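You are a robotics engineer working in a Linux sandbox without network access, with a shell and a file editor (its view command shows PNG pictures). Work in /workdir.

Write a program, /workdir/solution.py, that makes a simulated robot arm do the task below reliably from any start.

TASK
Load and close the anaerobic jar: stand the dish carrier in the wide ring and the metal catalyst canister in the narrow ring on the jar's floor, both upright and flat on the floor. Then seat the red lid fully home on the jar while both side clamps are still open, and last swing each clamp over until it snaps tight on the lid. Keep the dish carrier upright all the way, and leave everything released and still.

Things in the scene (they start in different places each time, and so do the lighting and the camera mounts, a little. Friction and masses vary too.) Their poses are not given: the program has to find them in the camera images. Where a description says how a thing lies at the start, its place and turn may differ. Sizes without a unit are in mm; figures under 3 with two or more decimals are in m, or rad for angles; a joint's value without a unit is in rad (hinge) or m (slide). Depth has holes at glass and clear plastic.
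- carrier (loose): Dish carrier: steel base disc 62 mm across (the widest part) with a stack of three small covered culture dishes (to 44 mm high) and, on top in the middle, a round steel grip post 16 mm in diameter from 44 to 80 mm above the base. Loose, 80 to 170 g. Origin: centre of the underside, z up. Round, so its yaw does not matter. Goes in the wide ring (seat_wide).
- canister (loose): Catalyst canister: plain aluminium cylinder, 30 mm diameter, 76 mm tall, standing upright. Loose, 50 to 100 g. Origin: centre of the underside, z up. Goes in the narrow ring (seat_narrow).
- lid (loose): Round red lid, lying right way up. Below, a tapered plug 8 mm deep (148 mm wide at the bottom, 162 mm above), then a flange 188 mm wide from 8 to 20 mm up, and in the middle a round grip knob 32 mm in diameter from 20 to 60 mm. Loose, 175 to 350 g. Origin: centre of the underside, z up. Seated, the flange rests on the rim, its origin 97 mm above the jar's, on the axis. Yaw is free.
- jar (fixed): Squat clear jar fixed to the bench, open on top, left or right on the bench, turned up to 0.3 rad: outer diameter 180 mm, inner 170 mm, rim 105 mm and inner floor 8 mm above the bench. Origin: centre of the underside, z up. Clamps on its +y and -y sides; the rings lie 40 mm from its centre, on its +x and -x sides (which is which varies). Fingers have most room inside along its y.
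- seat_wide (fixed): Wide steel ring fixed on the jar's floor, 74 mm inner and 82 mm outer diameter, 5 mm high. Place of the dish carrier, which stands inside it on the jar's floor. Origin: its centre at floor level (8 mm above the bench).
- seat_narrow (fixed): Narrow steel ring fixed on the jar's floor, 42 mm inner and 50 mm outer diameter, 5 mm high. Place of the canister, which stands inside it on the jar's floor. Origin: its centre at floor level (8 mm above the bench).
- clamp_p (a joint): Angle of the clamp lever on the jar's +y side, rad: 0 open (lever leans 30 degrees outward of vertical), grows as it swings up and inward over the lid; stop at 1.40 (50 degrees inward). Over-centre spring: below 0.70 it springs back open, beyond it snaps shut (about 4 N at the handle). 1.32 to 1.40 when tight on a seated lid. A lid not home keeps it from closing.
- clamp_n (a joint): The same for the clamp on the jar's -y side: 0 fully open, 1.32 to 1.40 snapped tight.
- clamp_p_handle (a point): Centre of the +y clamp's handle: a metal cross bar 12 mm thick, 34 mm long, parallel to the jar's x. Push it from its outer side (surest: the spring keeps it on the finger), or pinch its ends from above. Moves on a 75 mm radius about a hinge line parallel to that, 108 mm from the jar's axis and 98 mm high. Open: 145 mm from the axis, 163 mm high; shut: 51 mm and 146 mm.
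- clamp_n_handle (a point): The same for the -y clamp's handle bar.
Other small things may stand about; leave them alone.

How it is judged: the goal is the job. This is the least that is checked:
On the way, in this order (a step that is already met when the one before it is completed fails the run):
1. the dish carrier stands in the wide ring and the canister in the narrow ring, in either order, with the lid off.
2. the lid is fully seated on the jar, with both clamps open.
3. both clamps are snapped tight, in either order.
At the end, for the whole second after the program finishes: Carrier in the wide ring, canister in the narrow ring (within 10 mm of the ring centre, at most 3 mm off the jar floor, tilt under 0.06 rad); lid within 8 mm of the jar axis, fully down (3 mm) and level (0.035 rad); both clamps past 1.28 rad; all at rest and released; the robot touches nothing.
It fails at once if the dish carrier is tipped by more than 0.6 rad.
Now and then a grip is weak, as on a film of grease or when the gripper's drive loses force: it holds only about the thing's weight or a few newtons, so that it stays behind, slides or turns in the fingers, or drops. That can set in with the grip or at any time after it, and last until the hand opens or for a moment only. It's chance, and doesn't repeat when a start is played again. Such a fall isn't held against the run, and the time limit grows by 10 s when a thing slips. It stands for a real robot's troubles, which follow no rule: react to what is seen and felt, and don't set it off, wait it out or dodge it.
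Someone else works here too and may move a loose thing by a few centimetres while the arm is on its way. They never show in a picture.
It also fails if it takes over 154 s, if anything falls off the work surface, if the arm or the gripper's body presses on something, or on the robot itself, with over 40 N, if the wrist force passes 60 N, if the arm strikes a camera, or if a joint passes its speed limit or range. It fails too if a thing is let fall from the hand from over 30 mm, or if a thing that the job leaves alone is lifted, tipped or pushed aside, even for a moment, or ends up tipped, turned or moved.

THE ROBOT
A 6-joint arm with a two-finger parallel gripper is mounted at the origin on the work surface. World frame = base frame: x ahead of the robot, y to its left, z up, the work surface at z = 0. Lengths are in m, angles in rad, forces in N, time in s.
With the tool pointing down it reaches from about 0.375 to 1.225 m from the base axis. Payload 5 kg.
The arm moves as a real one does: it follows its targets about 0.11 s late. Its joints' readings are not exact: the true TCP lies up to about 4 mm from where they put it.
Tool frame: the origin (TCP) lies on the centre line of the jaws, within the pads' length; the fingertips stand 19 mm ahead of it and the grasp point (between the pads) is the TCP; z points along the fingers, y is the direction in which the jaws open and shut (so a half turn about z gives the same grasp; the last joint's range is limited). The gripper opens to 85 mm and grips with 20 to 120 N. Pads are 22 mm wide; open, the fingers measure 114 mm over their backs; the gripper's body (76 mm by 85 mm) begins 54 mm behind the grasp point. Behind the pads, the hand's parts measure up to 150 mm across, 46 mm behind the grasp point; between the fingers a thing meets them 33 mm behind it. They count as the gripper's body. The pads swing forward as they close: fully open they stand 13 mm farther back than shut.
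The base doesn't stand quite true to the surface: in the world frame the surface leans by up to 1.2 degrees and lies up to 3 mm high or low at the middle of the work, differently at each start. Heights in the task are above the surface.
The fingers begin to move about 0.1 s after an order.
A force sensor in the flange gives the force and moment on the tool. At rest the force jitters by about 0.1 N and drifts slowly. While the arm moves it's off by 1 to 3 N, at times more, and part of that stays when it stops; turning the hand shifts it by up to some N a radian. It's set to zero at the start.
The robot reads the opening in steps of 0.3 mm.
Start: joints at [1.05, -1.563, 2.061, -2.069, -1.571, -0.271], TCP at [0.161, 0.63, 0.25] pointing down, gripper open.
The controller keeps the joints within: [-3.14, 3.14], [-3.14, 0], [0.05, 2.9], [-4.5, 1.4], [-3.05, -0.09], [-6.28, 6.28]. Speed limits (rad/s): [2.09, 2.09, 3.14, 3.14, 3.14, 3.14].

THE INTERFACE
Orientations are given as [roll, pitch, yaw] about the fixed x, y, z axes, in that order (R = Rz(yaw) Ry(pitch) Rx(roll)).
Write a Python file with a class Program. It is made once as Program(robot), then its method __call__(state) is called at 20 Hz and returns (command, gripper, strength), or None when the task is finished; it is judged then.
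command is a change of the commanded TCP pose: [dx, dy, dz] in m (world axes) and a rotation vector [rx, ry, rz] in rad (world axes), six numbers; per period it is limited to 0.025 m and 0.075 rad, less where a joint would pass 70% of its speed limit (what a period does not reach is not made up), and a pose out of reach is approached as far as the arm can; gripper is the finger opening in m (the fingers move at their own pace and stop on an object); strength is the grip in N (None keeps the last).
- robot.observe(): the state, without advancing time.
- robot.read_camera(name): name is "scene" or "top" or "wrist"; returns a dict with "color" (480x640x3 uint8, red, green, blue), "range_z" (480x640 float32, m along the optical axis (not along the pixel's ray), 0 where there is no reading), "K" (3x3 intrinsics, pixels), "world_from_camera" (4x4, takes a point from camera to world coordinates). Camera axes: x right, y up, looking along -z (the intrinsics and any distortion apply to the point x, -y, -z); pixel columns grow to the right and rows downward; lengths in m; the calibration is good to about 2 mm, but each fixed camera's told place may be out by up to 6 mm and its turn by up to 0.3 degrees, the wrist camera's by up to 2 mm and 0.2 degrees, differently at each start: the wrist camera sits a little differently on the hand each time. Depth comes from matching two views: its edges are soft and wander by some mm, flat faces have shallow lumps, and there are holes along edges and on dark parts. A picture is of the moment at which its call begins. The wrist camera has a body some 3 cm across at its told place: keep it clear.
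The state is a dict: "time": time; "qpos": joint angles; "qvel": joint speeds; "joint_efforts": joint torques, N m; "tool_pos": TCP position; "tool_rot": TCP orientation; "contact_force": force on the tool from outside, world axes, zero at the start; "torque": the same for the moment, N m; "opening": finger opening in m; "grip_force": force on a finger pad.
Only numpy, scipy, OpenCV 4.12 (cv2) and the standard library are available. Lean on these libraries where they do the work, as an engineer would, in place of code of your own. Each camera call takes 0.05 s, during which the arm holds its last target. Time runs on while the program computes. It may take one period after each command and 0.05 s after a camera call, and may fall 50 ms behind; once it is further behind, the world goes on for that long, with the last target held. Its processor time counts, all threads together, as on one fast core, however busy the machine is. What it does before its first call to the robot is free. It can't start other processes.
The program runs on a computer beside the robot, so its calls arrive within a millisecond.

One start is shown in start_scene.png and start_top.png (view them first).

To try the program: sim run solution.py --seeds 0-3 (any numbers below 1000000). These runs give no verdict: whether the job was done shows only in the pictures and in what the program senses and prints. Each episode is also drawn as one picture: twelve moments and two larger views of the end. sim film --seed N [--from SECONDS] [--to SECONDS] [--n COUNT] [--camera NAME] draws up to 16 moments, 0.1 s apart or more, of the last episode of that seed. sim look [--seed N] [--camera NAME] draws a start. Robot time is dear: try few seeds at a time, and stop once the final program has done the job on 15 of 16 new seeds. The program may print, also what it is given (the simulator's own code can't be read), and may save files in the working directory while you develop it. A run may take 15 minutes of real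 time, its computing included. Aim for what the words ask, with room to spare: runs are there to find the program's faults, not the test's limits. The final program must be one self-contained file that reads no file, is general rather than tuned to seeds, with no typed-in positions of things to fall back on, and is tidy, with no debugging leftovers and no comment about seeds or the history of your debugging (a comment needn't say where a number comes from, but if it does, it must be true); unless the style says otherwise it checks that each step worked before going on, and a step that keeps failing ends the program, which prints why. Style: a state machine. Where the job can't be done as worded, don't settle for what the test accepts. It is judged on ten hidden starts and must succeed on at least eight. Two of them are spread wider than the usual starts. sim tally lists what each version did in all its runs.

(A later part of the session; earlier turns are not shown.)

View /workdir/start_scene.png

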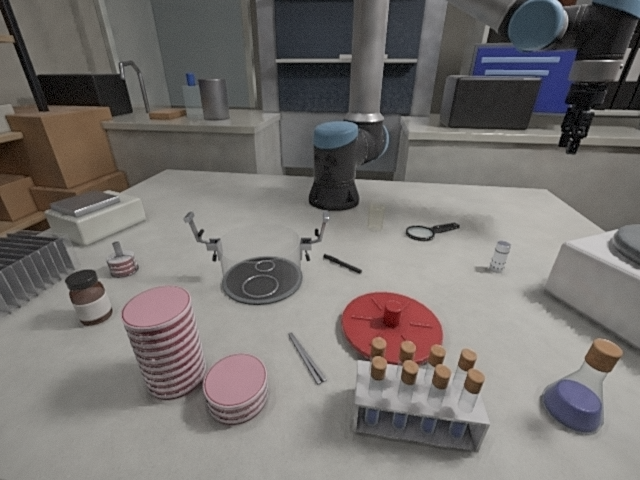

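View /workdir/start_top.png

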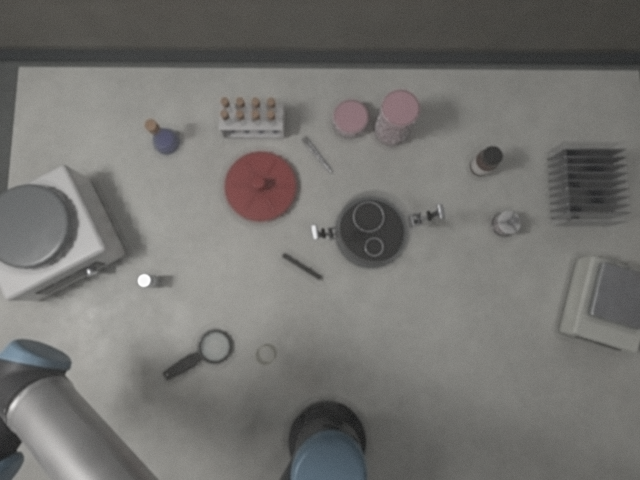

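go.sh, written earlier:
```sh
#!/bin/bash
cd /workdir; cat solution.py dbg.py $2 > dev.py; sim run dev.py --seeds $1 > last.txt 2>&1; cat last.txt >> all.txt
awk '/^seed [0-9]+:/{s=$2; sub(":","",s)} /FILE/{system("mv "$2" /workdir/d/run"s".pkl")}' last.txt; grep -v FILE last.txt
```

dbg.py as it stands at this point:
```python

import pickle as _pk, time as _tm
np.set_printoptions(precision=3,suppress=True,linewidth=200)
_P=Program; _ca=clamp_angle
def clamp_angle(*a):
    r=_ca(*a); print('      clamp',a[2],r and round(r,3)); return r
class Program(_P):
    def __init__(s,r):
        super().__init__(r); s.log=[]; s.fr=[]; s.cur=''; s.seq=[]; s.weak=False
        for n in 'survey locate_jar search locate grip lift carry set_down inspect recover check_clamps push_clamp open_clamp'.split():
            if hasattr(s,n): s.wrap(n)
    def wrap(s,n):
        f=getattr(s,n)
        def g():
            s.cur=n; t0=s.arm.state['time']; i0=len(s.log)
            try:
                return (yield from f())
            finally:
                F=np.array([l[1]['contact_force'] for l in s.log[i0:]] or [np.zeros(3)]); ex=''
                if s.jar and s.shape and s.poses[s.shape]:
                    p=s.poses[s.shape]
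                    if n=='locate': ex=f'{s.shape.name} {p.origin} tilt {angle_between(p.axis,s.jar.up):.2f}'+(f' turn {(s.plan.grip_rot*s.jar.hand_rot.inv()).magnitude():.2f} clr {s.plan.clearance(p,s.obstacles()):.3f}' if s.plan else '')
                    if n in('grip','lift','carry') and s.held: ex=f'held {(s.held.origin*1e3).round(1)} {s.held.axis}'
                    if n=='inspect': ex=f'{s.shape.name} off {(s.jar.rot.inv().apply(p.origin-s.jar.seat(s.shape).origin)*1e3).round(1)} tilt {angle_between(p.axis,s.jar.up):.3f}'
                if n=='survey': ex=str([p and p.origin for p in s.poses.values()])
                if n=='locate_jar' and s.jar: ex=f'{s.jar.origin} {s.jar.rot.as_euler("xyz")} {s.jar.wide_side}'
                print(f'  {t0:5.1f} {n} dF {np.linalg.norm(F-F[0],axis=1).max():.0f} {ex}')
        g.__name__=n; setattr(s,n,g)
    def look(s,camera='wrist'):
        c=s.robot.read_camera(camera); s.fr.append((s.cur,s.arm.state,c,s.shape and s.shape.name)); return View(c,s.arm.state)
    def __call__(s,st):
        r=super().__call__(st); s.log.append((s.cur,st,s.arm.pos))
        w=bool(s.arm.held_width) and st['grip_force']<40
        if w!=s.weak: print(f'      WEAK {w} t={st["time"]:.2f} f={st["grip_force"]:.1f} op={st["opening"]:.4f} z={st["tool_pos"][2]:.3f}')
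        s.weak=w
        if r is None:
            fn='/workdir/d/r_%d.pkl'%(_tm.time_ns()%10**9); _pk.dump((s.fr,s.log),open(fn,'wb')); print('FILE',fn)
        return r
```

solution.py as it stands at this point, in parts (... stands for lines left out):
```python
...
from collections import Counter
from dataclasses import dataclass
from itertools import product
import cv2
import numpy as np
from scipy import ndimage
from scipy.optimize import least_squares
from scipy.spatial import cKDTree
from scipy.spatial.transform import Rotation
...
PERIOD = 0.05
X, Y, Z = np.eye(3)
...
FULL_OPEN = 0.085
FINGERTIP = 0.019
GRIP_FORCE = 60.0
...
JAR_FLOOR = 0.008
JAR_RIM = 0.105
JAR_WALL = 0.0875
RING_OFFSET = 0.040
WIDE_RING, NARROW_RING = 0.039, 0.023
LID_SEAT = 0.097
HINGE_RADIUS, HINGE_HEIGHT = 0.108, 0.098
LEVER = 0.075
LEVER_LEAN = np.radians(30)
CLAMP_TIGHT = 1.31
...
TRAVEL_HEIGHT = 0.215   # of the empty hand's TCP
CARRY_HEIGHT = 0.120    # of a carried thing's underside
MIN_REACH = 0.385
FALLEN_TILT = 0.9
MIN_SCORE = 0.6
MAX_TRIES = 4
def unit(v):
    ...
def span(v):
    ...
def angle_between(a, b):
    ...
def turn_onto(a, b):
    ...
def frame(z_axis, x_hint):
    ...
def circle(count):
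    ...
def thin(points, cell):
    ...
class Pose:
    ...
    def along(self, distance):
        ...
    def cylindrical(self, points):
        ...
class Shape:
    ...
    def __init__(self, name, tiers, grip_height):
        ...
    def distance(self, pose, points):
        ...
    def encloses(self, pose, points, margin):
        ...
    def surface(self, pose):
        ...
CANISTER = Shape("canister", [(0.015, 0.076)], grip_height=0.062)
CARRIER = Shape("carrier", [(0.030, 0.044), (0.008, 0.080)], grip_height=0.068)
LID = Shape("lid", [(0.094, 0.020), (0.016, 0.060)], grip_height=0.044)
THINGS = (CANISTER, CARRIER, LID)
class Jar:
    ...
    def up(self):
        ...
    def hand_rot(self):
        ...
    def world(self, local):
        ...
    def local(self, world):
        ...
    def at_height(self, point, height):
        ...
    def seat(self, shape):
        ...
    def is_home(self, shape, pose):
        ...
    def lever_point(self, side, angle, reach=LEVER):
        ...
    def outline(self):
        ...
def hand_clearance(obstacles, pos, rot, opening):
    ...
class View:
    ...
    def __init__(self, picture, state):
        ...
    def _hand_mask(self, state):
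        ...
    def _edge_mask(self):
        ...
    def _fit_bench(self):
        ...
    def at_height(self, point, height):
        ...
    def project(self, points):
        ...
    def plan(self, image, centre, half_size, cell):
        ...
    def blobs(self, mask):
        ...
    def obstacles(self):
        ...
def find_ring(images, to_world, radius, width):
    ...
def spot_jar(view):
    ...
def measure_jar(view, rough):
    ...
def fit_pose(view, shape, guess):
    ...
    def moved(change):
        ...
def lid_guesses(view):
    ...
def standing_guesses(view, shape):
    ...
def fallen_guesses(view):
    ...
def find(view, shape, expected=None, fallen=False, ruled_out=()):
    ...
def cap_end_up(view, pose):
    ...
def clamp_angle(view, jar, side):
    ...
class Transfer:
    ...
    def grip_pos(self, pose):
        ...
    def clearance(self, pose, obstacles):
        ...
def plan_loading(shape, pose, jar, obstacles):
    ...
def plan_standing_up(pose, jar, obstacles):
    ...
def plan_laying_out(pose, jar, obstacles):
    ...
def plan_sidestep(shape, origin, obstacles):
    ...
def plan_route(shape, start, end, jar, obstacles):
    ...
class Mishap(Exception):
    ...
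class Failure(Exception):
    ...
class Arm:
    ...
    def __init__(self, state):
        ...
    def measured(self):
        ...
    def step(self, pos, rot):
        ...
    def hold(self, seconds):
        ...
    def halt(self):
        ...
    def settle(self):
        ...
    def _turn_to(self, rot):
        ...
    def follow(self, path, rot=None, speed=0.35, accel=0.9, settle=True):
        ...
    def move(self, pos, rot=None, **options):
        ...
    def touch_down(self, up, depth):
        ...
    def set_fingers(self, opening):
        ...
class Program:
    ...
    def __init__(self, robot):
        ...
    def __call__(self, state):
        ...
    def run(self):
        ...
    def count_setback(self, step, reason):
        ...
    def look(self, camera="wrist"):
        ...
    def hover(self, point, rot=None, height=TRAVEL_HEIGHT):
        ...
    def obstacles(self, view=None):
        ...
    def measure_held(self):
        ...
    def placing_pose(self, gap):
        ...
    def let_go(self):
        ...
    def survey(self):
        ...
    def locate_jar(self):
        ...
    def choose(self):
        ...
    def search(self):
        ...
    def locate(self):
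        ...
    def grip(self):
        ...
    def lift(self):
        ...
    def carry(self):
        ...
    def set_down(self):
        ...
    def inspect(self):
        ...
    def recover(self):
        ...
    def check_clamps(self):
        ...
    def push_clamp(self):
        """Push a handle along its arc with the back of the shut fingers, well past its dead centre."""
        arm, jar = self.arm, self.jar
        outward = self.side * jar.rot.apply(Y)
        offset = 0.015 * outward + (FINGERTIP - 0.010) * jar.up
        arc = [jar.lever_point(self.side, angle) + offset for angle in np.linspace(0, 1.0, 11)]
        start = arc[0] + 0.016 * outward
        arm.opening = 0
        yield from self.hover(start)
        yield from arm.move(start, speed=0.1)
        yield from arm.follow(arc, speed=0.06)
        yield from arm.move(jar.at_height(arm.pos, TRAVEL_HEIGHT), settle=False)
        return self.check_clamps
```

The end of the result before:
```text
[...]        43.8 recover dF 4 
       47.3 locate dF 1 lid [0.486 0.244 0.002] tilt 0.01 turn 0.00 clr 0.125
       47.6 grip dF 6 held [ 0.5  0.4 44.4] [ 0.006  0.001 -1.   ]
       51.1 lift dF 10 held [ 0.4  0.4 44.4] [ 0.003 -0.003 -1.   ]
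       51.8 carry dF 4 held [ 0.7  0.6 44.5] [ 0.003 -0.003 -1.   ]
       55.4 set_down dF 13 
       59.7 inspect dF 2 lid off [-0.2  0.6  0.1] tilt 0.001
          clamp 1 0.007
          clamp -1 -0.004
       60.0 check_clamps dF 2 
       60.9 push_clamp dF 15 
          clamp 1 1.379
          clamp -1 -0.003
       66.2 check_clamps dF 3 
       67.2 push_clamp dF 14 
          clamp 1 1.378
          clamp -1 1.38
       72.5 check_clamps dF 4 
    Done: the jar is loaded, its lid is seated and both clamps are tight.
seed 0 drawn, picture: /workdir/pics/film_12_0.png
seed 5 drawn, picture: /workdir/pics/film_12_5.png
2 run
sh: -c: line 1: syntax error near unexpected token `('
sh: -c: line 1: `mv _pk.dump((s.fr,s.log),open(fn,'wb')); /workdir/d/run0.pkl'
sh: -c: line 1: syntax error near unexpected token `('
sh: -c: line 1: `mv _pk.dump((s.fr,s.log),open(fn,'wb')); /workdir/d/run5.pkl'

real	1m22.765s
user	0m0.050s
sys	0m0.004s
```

```bash
cd /workdir; ls -la d | grep r_; rm d/r_*; sim film --seed 0 --from 49.3 --to 50.8 --n 6 --camera wrist;  sim film --seed 5 --from 62.6 --to 65.8 --n 12 --camera wrist
```

```text
-rw-r--r-- 1 agent agent 67108864 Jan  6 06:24 r_376931151.pkl
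-rw-r--r-- 1 agent agent 67108864 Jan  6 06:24 r_966452685.pkl
picture: /workdir/pics/part_0_0.png
picture: /workdir/pics/part_1_5.png
```

View /workdir/pics/part_0_0.png

View /workdir/pics/part_1_5.png

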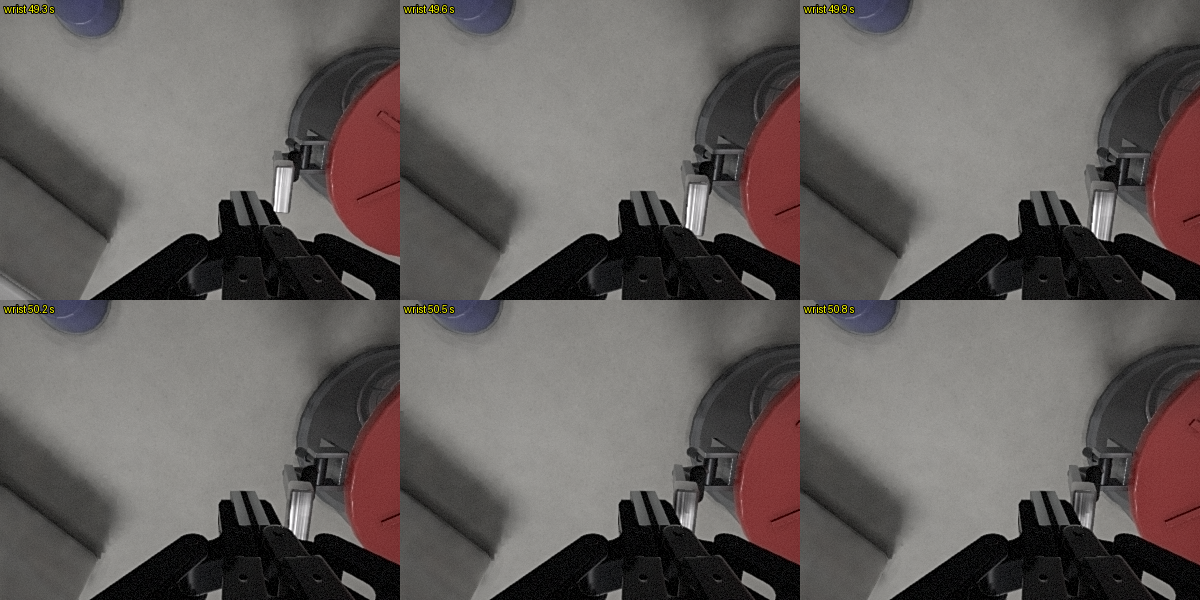

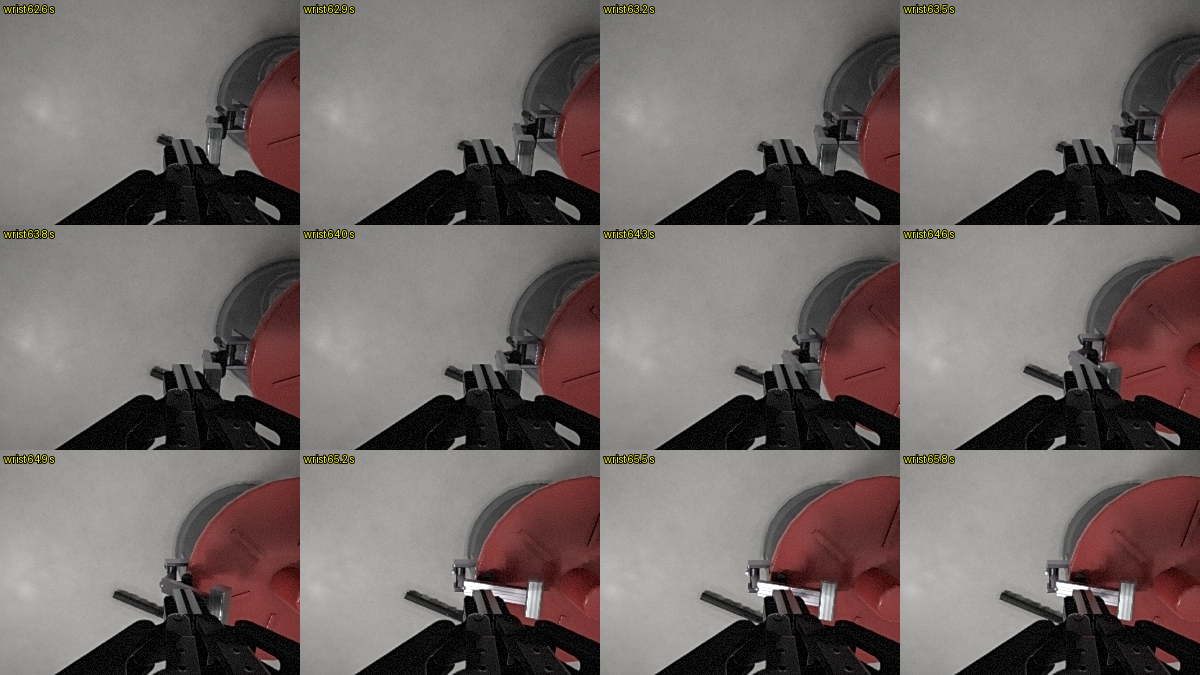

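```bash
cd /workdir; python3 - <<'E'
s=open('solution.py').read()
s=s.replace("0.015 * outward + (FINGERTIP - 0.010) * jar.up","0.020 * outward + (FINGERTIP - 0.006) * jar.up")
s=s.replace("np.linspace(0, 1.0, 11)","np.linspace(0, 1.1, 12)")
s=s.replace("start = arc[0] + 0.016 * outward","start = arc[0] + 0.013 * outward - 0.009 * jar.up   # a level push would wedge the lever")
open('solution.py','w').write(s)
s=open('dbg.py').read()
s=s.replace("s.fr.append((s.cur,s.arm.state,c,","s.fr.append((s.cur,s.arm.state,dict(c,color=cv2.imencode('.jpg',c['color'])[1],range_z=(c['range_z'].clip(0,3)*2e4).astype('u2')),")
s=s.replace("_pk.dump((s.fr,","_pk.dump((s.fr[:80],")
open('dbg.py','w').write(s)
open('u.py','a').write('''
def load(n):
    fr,log=pickle.load(open(f'/workdir/d/run{n}.pkl','rb'))
    for f in fr: f[2]['color']=cv2.imdecode(f[2]['color'],1); f[2]['range_z']=f[2]['range_z'].astype('f4')/2e4
    return fr,log
''')
E
sed -i 's|/FILE/|/^ *FILE/|' go.sh; time ./go.sh 0,2,3,7
```

```text
seed 0: ran (70.51 s, 1.21 s of it while the program computed)
  peaks (forces smoothed over 0.04 s; joint_speed as a share of its limit): {'wrist_N': 17.5, 'joint_speed': 0.43}
  printed:
        0.0 survey dF 0 [array([ 0.53 , -0.325, -0.005]), array([0.483, 0.354, 0.006]), array([ 0.69 , -0.032,  0.001])]
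        0.1 locate_jar dF 14 [0.509 0.174 0.005] [ 0.014  0.012 -0.298] 1.0
        2.8 locate dF 5 canister [ 0.527 -0.323 -0.   ] tilt 0.01 turn 0.00 clr 0.134
        5.2 grip dF 5 held [ 0.8  0.5 62.3] [-0.008  0.005 -1.   ]
        8.6 lift dF 5 held [ 0.9  0.4 62.3] [-0.01   0.006 -1.   ]
        9.2 carry dF 3 held [ 0.8  0.4 62.4] [-0.007  0.007 -1.   ]
       13.5 set_down dF 13 
       18.4 inspect dF 2 canister off [-0.6  1.2 -0.2] tilt 0.015
       19.1 locate dF 3 carrier [0.473 0.352 0.006] tilt 0.01 turn 0.26 clr 0.021
       20.5 grip dF 6 held [-0.9  0.7 68. ] [ 0.018 -0.005 -1.   ]
       24.4 lift dF 4 held [-0.6  0.8 68.1] [ 0.016 -0.004 -1.   ]
       25.1 carry dF 5 held [-0.4  0.5 68.1] [ 0.011 -0.002 -1.   ]
       27.8 set_down dF 11 
       32.7 inspect dF 2 carrier off [ 1.9 -0.6 -1.2] tilt 0.001
       33.4 locate dF 4 lid [ 0.679 -0.025  0.003] tilt 0.00 turn 0.00 clr 0.066
       35.2 grip dF 6 held [ 0.3  0.8 44.3] [-0.003  0.002 -1.   ]
       38.9 lift dF 7 held [-0.1  0.2 44.4] [-0.001  0.002 -1.   ]
       39.5 carry dF 3 held [ 0.2  0.2 44.3] [-0.001  0.002 -1.   ]
       42.5 set_down dF 13 
       46.5 inspect dF 2 lid off [-0.2 -0.7  0. ] tilt 0.001
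          clamp 1 0.003
          clamp -1 -0.001
       46.8 check_clamps dF 2 
       47.5 push_clamp dF 19 
    clamp, push_clamp: the hand met something
       51.4 recover dF 16 
          clamp 1 0.002
          clamp -1 -0.001
    clamp, check_clamps: it did not snap tight
       52.3 check_clamps dF 3 
       53.5 push_clamp dF 18 
    clamp, push_clamp: the hand met something
       57.3 recover dF 17 
          clamp 1 0.002
          clamp -1 -0.002
    clamp, check_clamps: it did not snap tight
       58.3 check_clamps dF 3 
       59.5 push_clamp dF 18 
    clamp, push_clamp: the hand met something
       63.3 recover dF 16 
          clamp 1 0.002
          clamp -1 -0.001
    clamp, check_clamps: it did not snap tight
       64.2 check_clamps dF 4 
       65.5 push_clamp dF 18 
    clamp, push_clamp: the hand met something
    Stopped: push_clamp keeps failing for the clamp: the hand met something.
seed 2: ran (68.03 s, 1.82 s of it while the program computed)
  peaks (forces smoothed over 0.04 s; joint_speed as a share of its limit): {'wrist_N': 11.63, 'joint_speed': 0.4}; upsets: ['carrier was moved 19 mm at 21.5 s']
  printed:
        0.0 survey dF 0 [array([0.582, 0.423, 0.009]), array([ 0.513, -0.409, -0.005]), array([ 0.606, -0.052,  0.003])]
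        0.1 locate_jar dF 4 [0.551 0.191 0.001] [ 0.014  0.007 -0.252] -1.0
        3.2 locate dF 3 canister [0.569 0.428 0.005] tilt 0.01 turn 0.26 clr 0.025
        4.7 grip dF 3 held [ 0.5  0.3 62.2] [-0.001  0.003 -1.   ]
        8.6 lift dF 4 held [ 0.5  0.4 62.2] [-0.001 -0.001 -1.   ]
        9.3 carry dF 4 held [ 0.4  0.3 62.2] [ 0.    -0.002 -1.   ]
       12.4 set_down dF 10 
       17.0 inspect dF 2 canister off [-0.9  0.4  0.1] tilt 0.012
       17.7 locate dF 4 carrier [ 0.505 -0.407 -0.009] tilt 0.01 turn 0.00 clr 0.117
       20.7 grip dF 3 
    carrier, grip: it has moved
       22.3 recover dF 3 
       23.7 locate dF 2 carrier [ 0.522 -0.415 -0.009] tilt 0.00 turn 0.00 clr 0.104
       24.0 grip dF 4 held [-0.4  0.7 68. ] [ 0.009 -0.002 -1.   ]
       27.5 lift dF 6 held [-0.5  0.6 68. ] [ 0.007 -0.006 -1.   ]
       28.2 carry dF 3 held [-0.2  0.3 68. ] [ 0.004 -0.003 -1.   ]
       33.1 set_down dF 11 
       38.1 inspect dF 4 carrier off [-0.6  0.  -1. ] tilt 0.005
       38.8 locate dF 2 lid [ 0.595 -0.05  -0.002] tilt 0.00 turn 0.00 clr 0.031
       40.6 grip dF 9 held [ 0.7  0.3 44. ] [ 0.004  0.    -1.   ]
       44.2 lift dF 7 held [ 0.6  0.1 44.1] [ 0.002  0.002 -1.   ]
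          WEAK True t=44.94 f=39.6 op=0.0310 z=0.052
       44.9 carry dF 4 held [ 0.7  0.5 44.1] [ 0.001 -0.002 -1.   ]
          WEAK False t=51.19 f=30.8 op=0.0313 z=0.142
       48.1 set_down dF 5 
       52.2 inspect dF 1 lid off [-0.8 -1.4  0.4] tilt 0.002
          clamp 1 -0.002
          clamp -1 -0.005
       52.5 check_clamps dF 2 
       53.4 push_clamp dF 7 
          clamp 1 1.371
          clamp -1 -0.006
       59.0 check_clamps dF 2 
       60.1 push_clamp dF 12 
          clamp 1 1.37
          clamp -1 1.379
       65.7 check_clamps dF 3 
    Done: the jar is loaded, its lid is seated and both clamps are tight.
seed 3: ran (80.9 s, 1.8 s of it while the program computed)
  peaks (forces smoothed over 0.04 s; joint_speed as a share of its limit): {'wrist_N': 21.13, 'joint_speed': 0.52}; upsets: ['carrier was moved 25 mm at 2.3 s']
  printed:
        0.0 survey dF 0 [array([ 0.535, -0.371,  0.002]), array([0.51 , 0.356, 0.004]), array([0.605, 0.15 , 0.005])]
        0.1 locate_jar dF 5 [ 0.528 -0.086 -0.001] [ 0.012 -0.015  0.05 ] 1.0
        4.0 locate dF 3 canister [ 0.538 -0.36  -0.002] tilt 0.02 turn 0.00 clr 0.053
        5.6 grip dF 3 held [ 0.7  0.  62.4] [-0.008 -0.    -1.   ]
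          WEAK True t=9.18 f=27.5 op=0.0291 z=0.060
        9.1 lift dF 5 held [ 0.4 -0.2 62.2] [-0.003  0.003 -1.   ]
    canister, lift: the grip is weak
          WEAK False t=11.93 f=23.1 op=0.0294 z=0.058
        9.8 recover dF 4 
       13.3 locate dF 2 canister [ 0.538 -0.361 -0.002] tilt 0.02 turn 0.00 clr 0.054
       13.6 grip dF 4 held [ 0.5  0.2 62.4] [-0.006 -0.003 -1.   ]
       16.8 lift dF 5 held [ 0.3 -0.  62.4] [-0.003  0.001 -1.   ]
       17.5 carry dF 3 held [ 0.5  0.2 62.4] [-0.005 -0.003 -1.   ]
       20.7 set_down dF 14 
       25.7 inspect dF 4 canister off [-0.7  2.  -0.1] tilt 0.011
       26.4 locate dF 3 carrier [0.494 0.385 0.   ] tilt 0.01 turn 0.00 clr 0.073
       28.6 grip dF 4 held [-0.5  0.3 68.3] [ 0.016 -0.005 -1.   ]
       32.3 lift dF 5 held [-0.5  0.5 68.2] [ 0.016 -0.006 -1.   ]
       33.0 carry dF 3 held [-0.2  0.1 68.3] [ 0.012 -0.003 -1.   ]
       37.4 set_down dF 11 
       42.4 inspect dF 3 carrier off [ 0.3 -1.8 -1.3] tilt 0.004
       43.1 locate dF 3 lid [0.603 0.157 0.002] tilt 0.00 turn 0.00 clr 0.030
       44.8 grip dF 7 held [ 0.8 -0.1 44.5] [ 0.003 -0.    -1.   ]
       48.4 lift dF 7 held [ 0.8 -0.4 44.5] [ 0.003 -0.001 -1.   ]
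       49.1 carry dF 3 held [ 0.5 -0.2 44.4] [ 0.004 -0.001 -1.   ]
       52.8 set_down dF 11 
       56.8 inspect dF 2 lid off [-0.6  0.9 -0.1] tilt 0.001
          clamp 1 0.005
          clamp -1 0.0
       57.1 check_clamps dF 2 
       57.9 push_clamp dF 20 
    clamp, push_clamp: the hand met something
       61.6 recover dF 27 
    clamp, recover: the hand met something
       62.0 recover dF 11 
          clamp 1 0.006
          clamp -1 0.001
    clamp, check_clamps: it did not snap tight
       63.0 check_clamps dF 3 
       64.2 push_clamp dF 19 
    clamp, push_clamp: the hand met something
       67.8 recover dF 25 
          clamp 1 0.005
          clamp -1 0.002
    clamp, check_clamps: it did not snap tight
       68.8 check_clamps dF 3 
       70.1 push_clamp dF 21 
    clamp, push_clamp: the hand met something
       73.7 recover dF 27 
          clamp 1 0.005
          clamp -1 -0.0
    clamp, check_clamps: it did not snap tight
       74.7 check_clamps dF 2 
       75.9 push_clamp dF 20 
    clamp, push_clamp: the hand met something
    Stopped: push_clamp keeps failing for the clamp: the hand met something.
seed 7: ran (72.81 s, 1.71 s of it while the program computed)
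  peaks (forces smoothed over 0.04 s; joint_speed as a share of its limit): {'wrist_N': 21.21, 'joint_speed': 0.53}
  printed:
        0.0 survey dF 0 [array([ 0.426, -0.442, -0.008]), array([0.414, 0.374, 0.006]), array([0.657, 0.083, 0.005])]
        0.1 locate_jar dF 7 [ 0.524 -0.107  0.   ] [ 0.022  0.001 -0.17 ] 1.0
        4.0 locate dF 3 canister [ 0.425 -0.436 -0.006] tilt 0.01 turn 0.00 clr 0.113
        5.9 grip dF 3 held [ 0.8 -0.1 62.3] [-0.009 -0.009 -1.   ]
        9.3 lift dF 5 held [ 0.7 -0.1 62.3] [-0.007 -0.008 -1.   ]
       10.0 carry dF 3 held [ 0.9 -0.2 62.3] [-0.01  -0.007 -1.   ]
       13.3 set_down dF 12 
       18.2 inspect dF 3 canister off [-0.7  0.6  0.1] tilt 0.001
       19.0 locate dF 4 carrier [0.411 0.377 0.006] tilt 0.01 turn 0.00 clr 0.085
       21.6 grip dF 4 held [-0.7  0.3 68. ] [ 0.017 -0.011 -1.   ]
       25.0 lift dF 5 held [-0.5  0.4 68. ] [ 0.016 -0.009 -1.   ]
       25.7 carry dF 4 held [-0.2  0.2 68.1] [ 0.012 -0.007 -1.   ]
       30.0 set_down dF 8 
       34.8 inspect dF 3 carrier off [ 0.3 -0.4 -1.1] tilt 0.003
       35.5 locate dF 3 lid [0.654 0.09  0.005] tilt 0.00 turn 0.00 clr 0.022
       37.2 grip dF 5 held [ 0.5 -0.9 44.3] [-0.004  0.003 -1.   ]
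       40.9 lift dF 8 held [ 0.1  0.7 44.3] [ 0.004 -0.001 -1.   ]
       41.8 carry dF 4 held [ 0.3 -1.  44.3] [ 0.003 -0.002 -1.   ]
       44.9 set_down dF 13 
       49.2 inspect dF 1 lid off [-0.1  3.1  0.1] tilt 0.001
          clamp 1 0.001
          clamp -1 0.0
       49.5 check_clamps dF 2 
       50.3 push_clamp dF 17 
    clamp, push_clamp: the hand met something
       53.9 recover dF 21 
          clamp 1 0.002
          clamp -1 0.001
    clamp, check_clamps: it did not snap tight
       54.9 check_clamps dF 2 
       56.1 push_clamp dF 20 
    clamp, push_clamp: the hand met something
       59.8 recover dF 25 
          clamp 1 0.001
          clamp -1 -0.0
    clamp, check_clamps: it did not snap tight
       60.8 check_clamps dF 2 
       62.0 push_clamp dF 19 
    clamp, push_clamp: the hand met something
       65.7 recover dF 26 
          clamp 1 0.002
          clamp -1 -0.0
    clamp, check_clamps: it did not snap tight
       66.6 check_clamps dF 2 
       67.8 push_clamp dF 20 
    clamp, push_clamp: the hand met something
    Stopped: push_clamp keeps failing for the clamp: the hand met something.
seed 0 drawn, picture: /workdir/pics/film_16_0.png
seed 2 drawn, picture: /workdir/pics/film_16_2.png
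seed 3 drawn, picture: /workdir/pics/film_16_3.png
seed 7 drawn, picture: /workdir/pics/film_16_7.png
4 run

real	1m25.300s
user	0m0.054s
sys	0m0.008s
```

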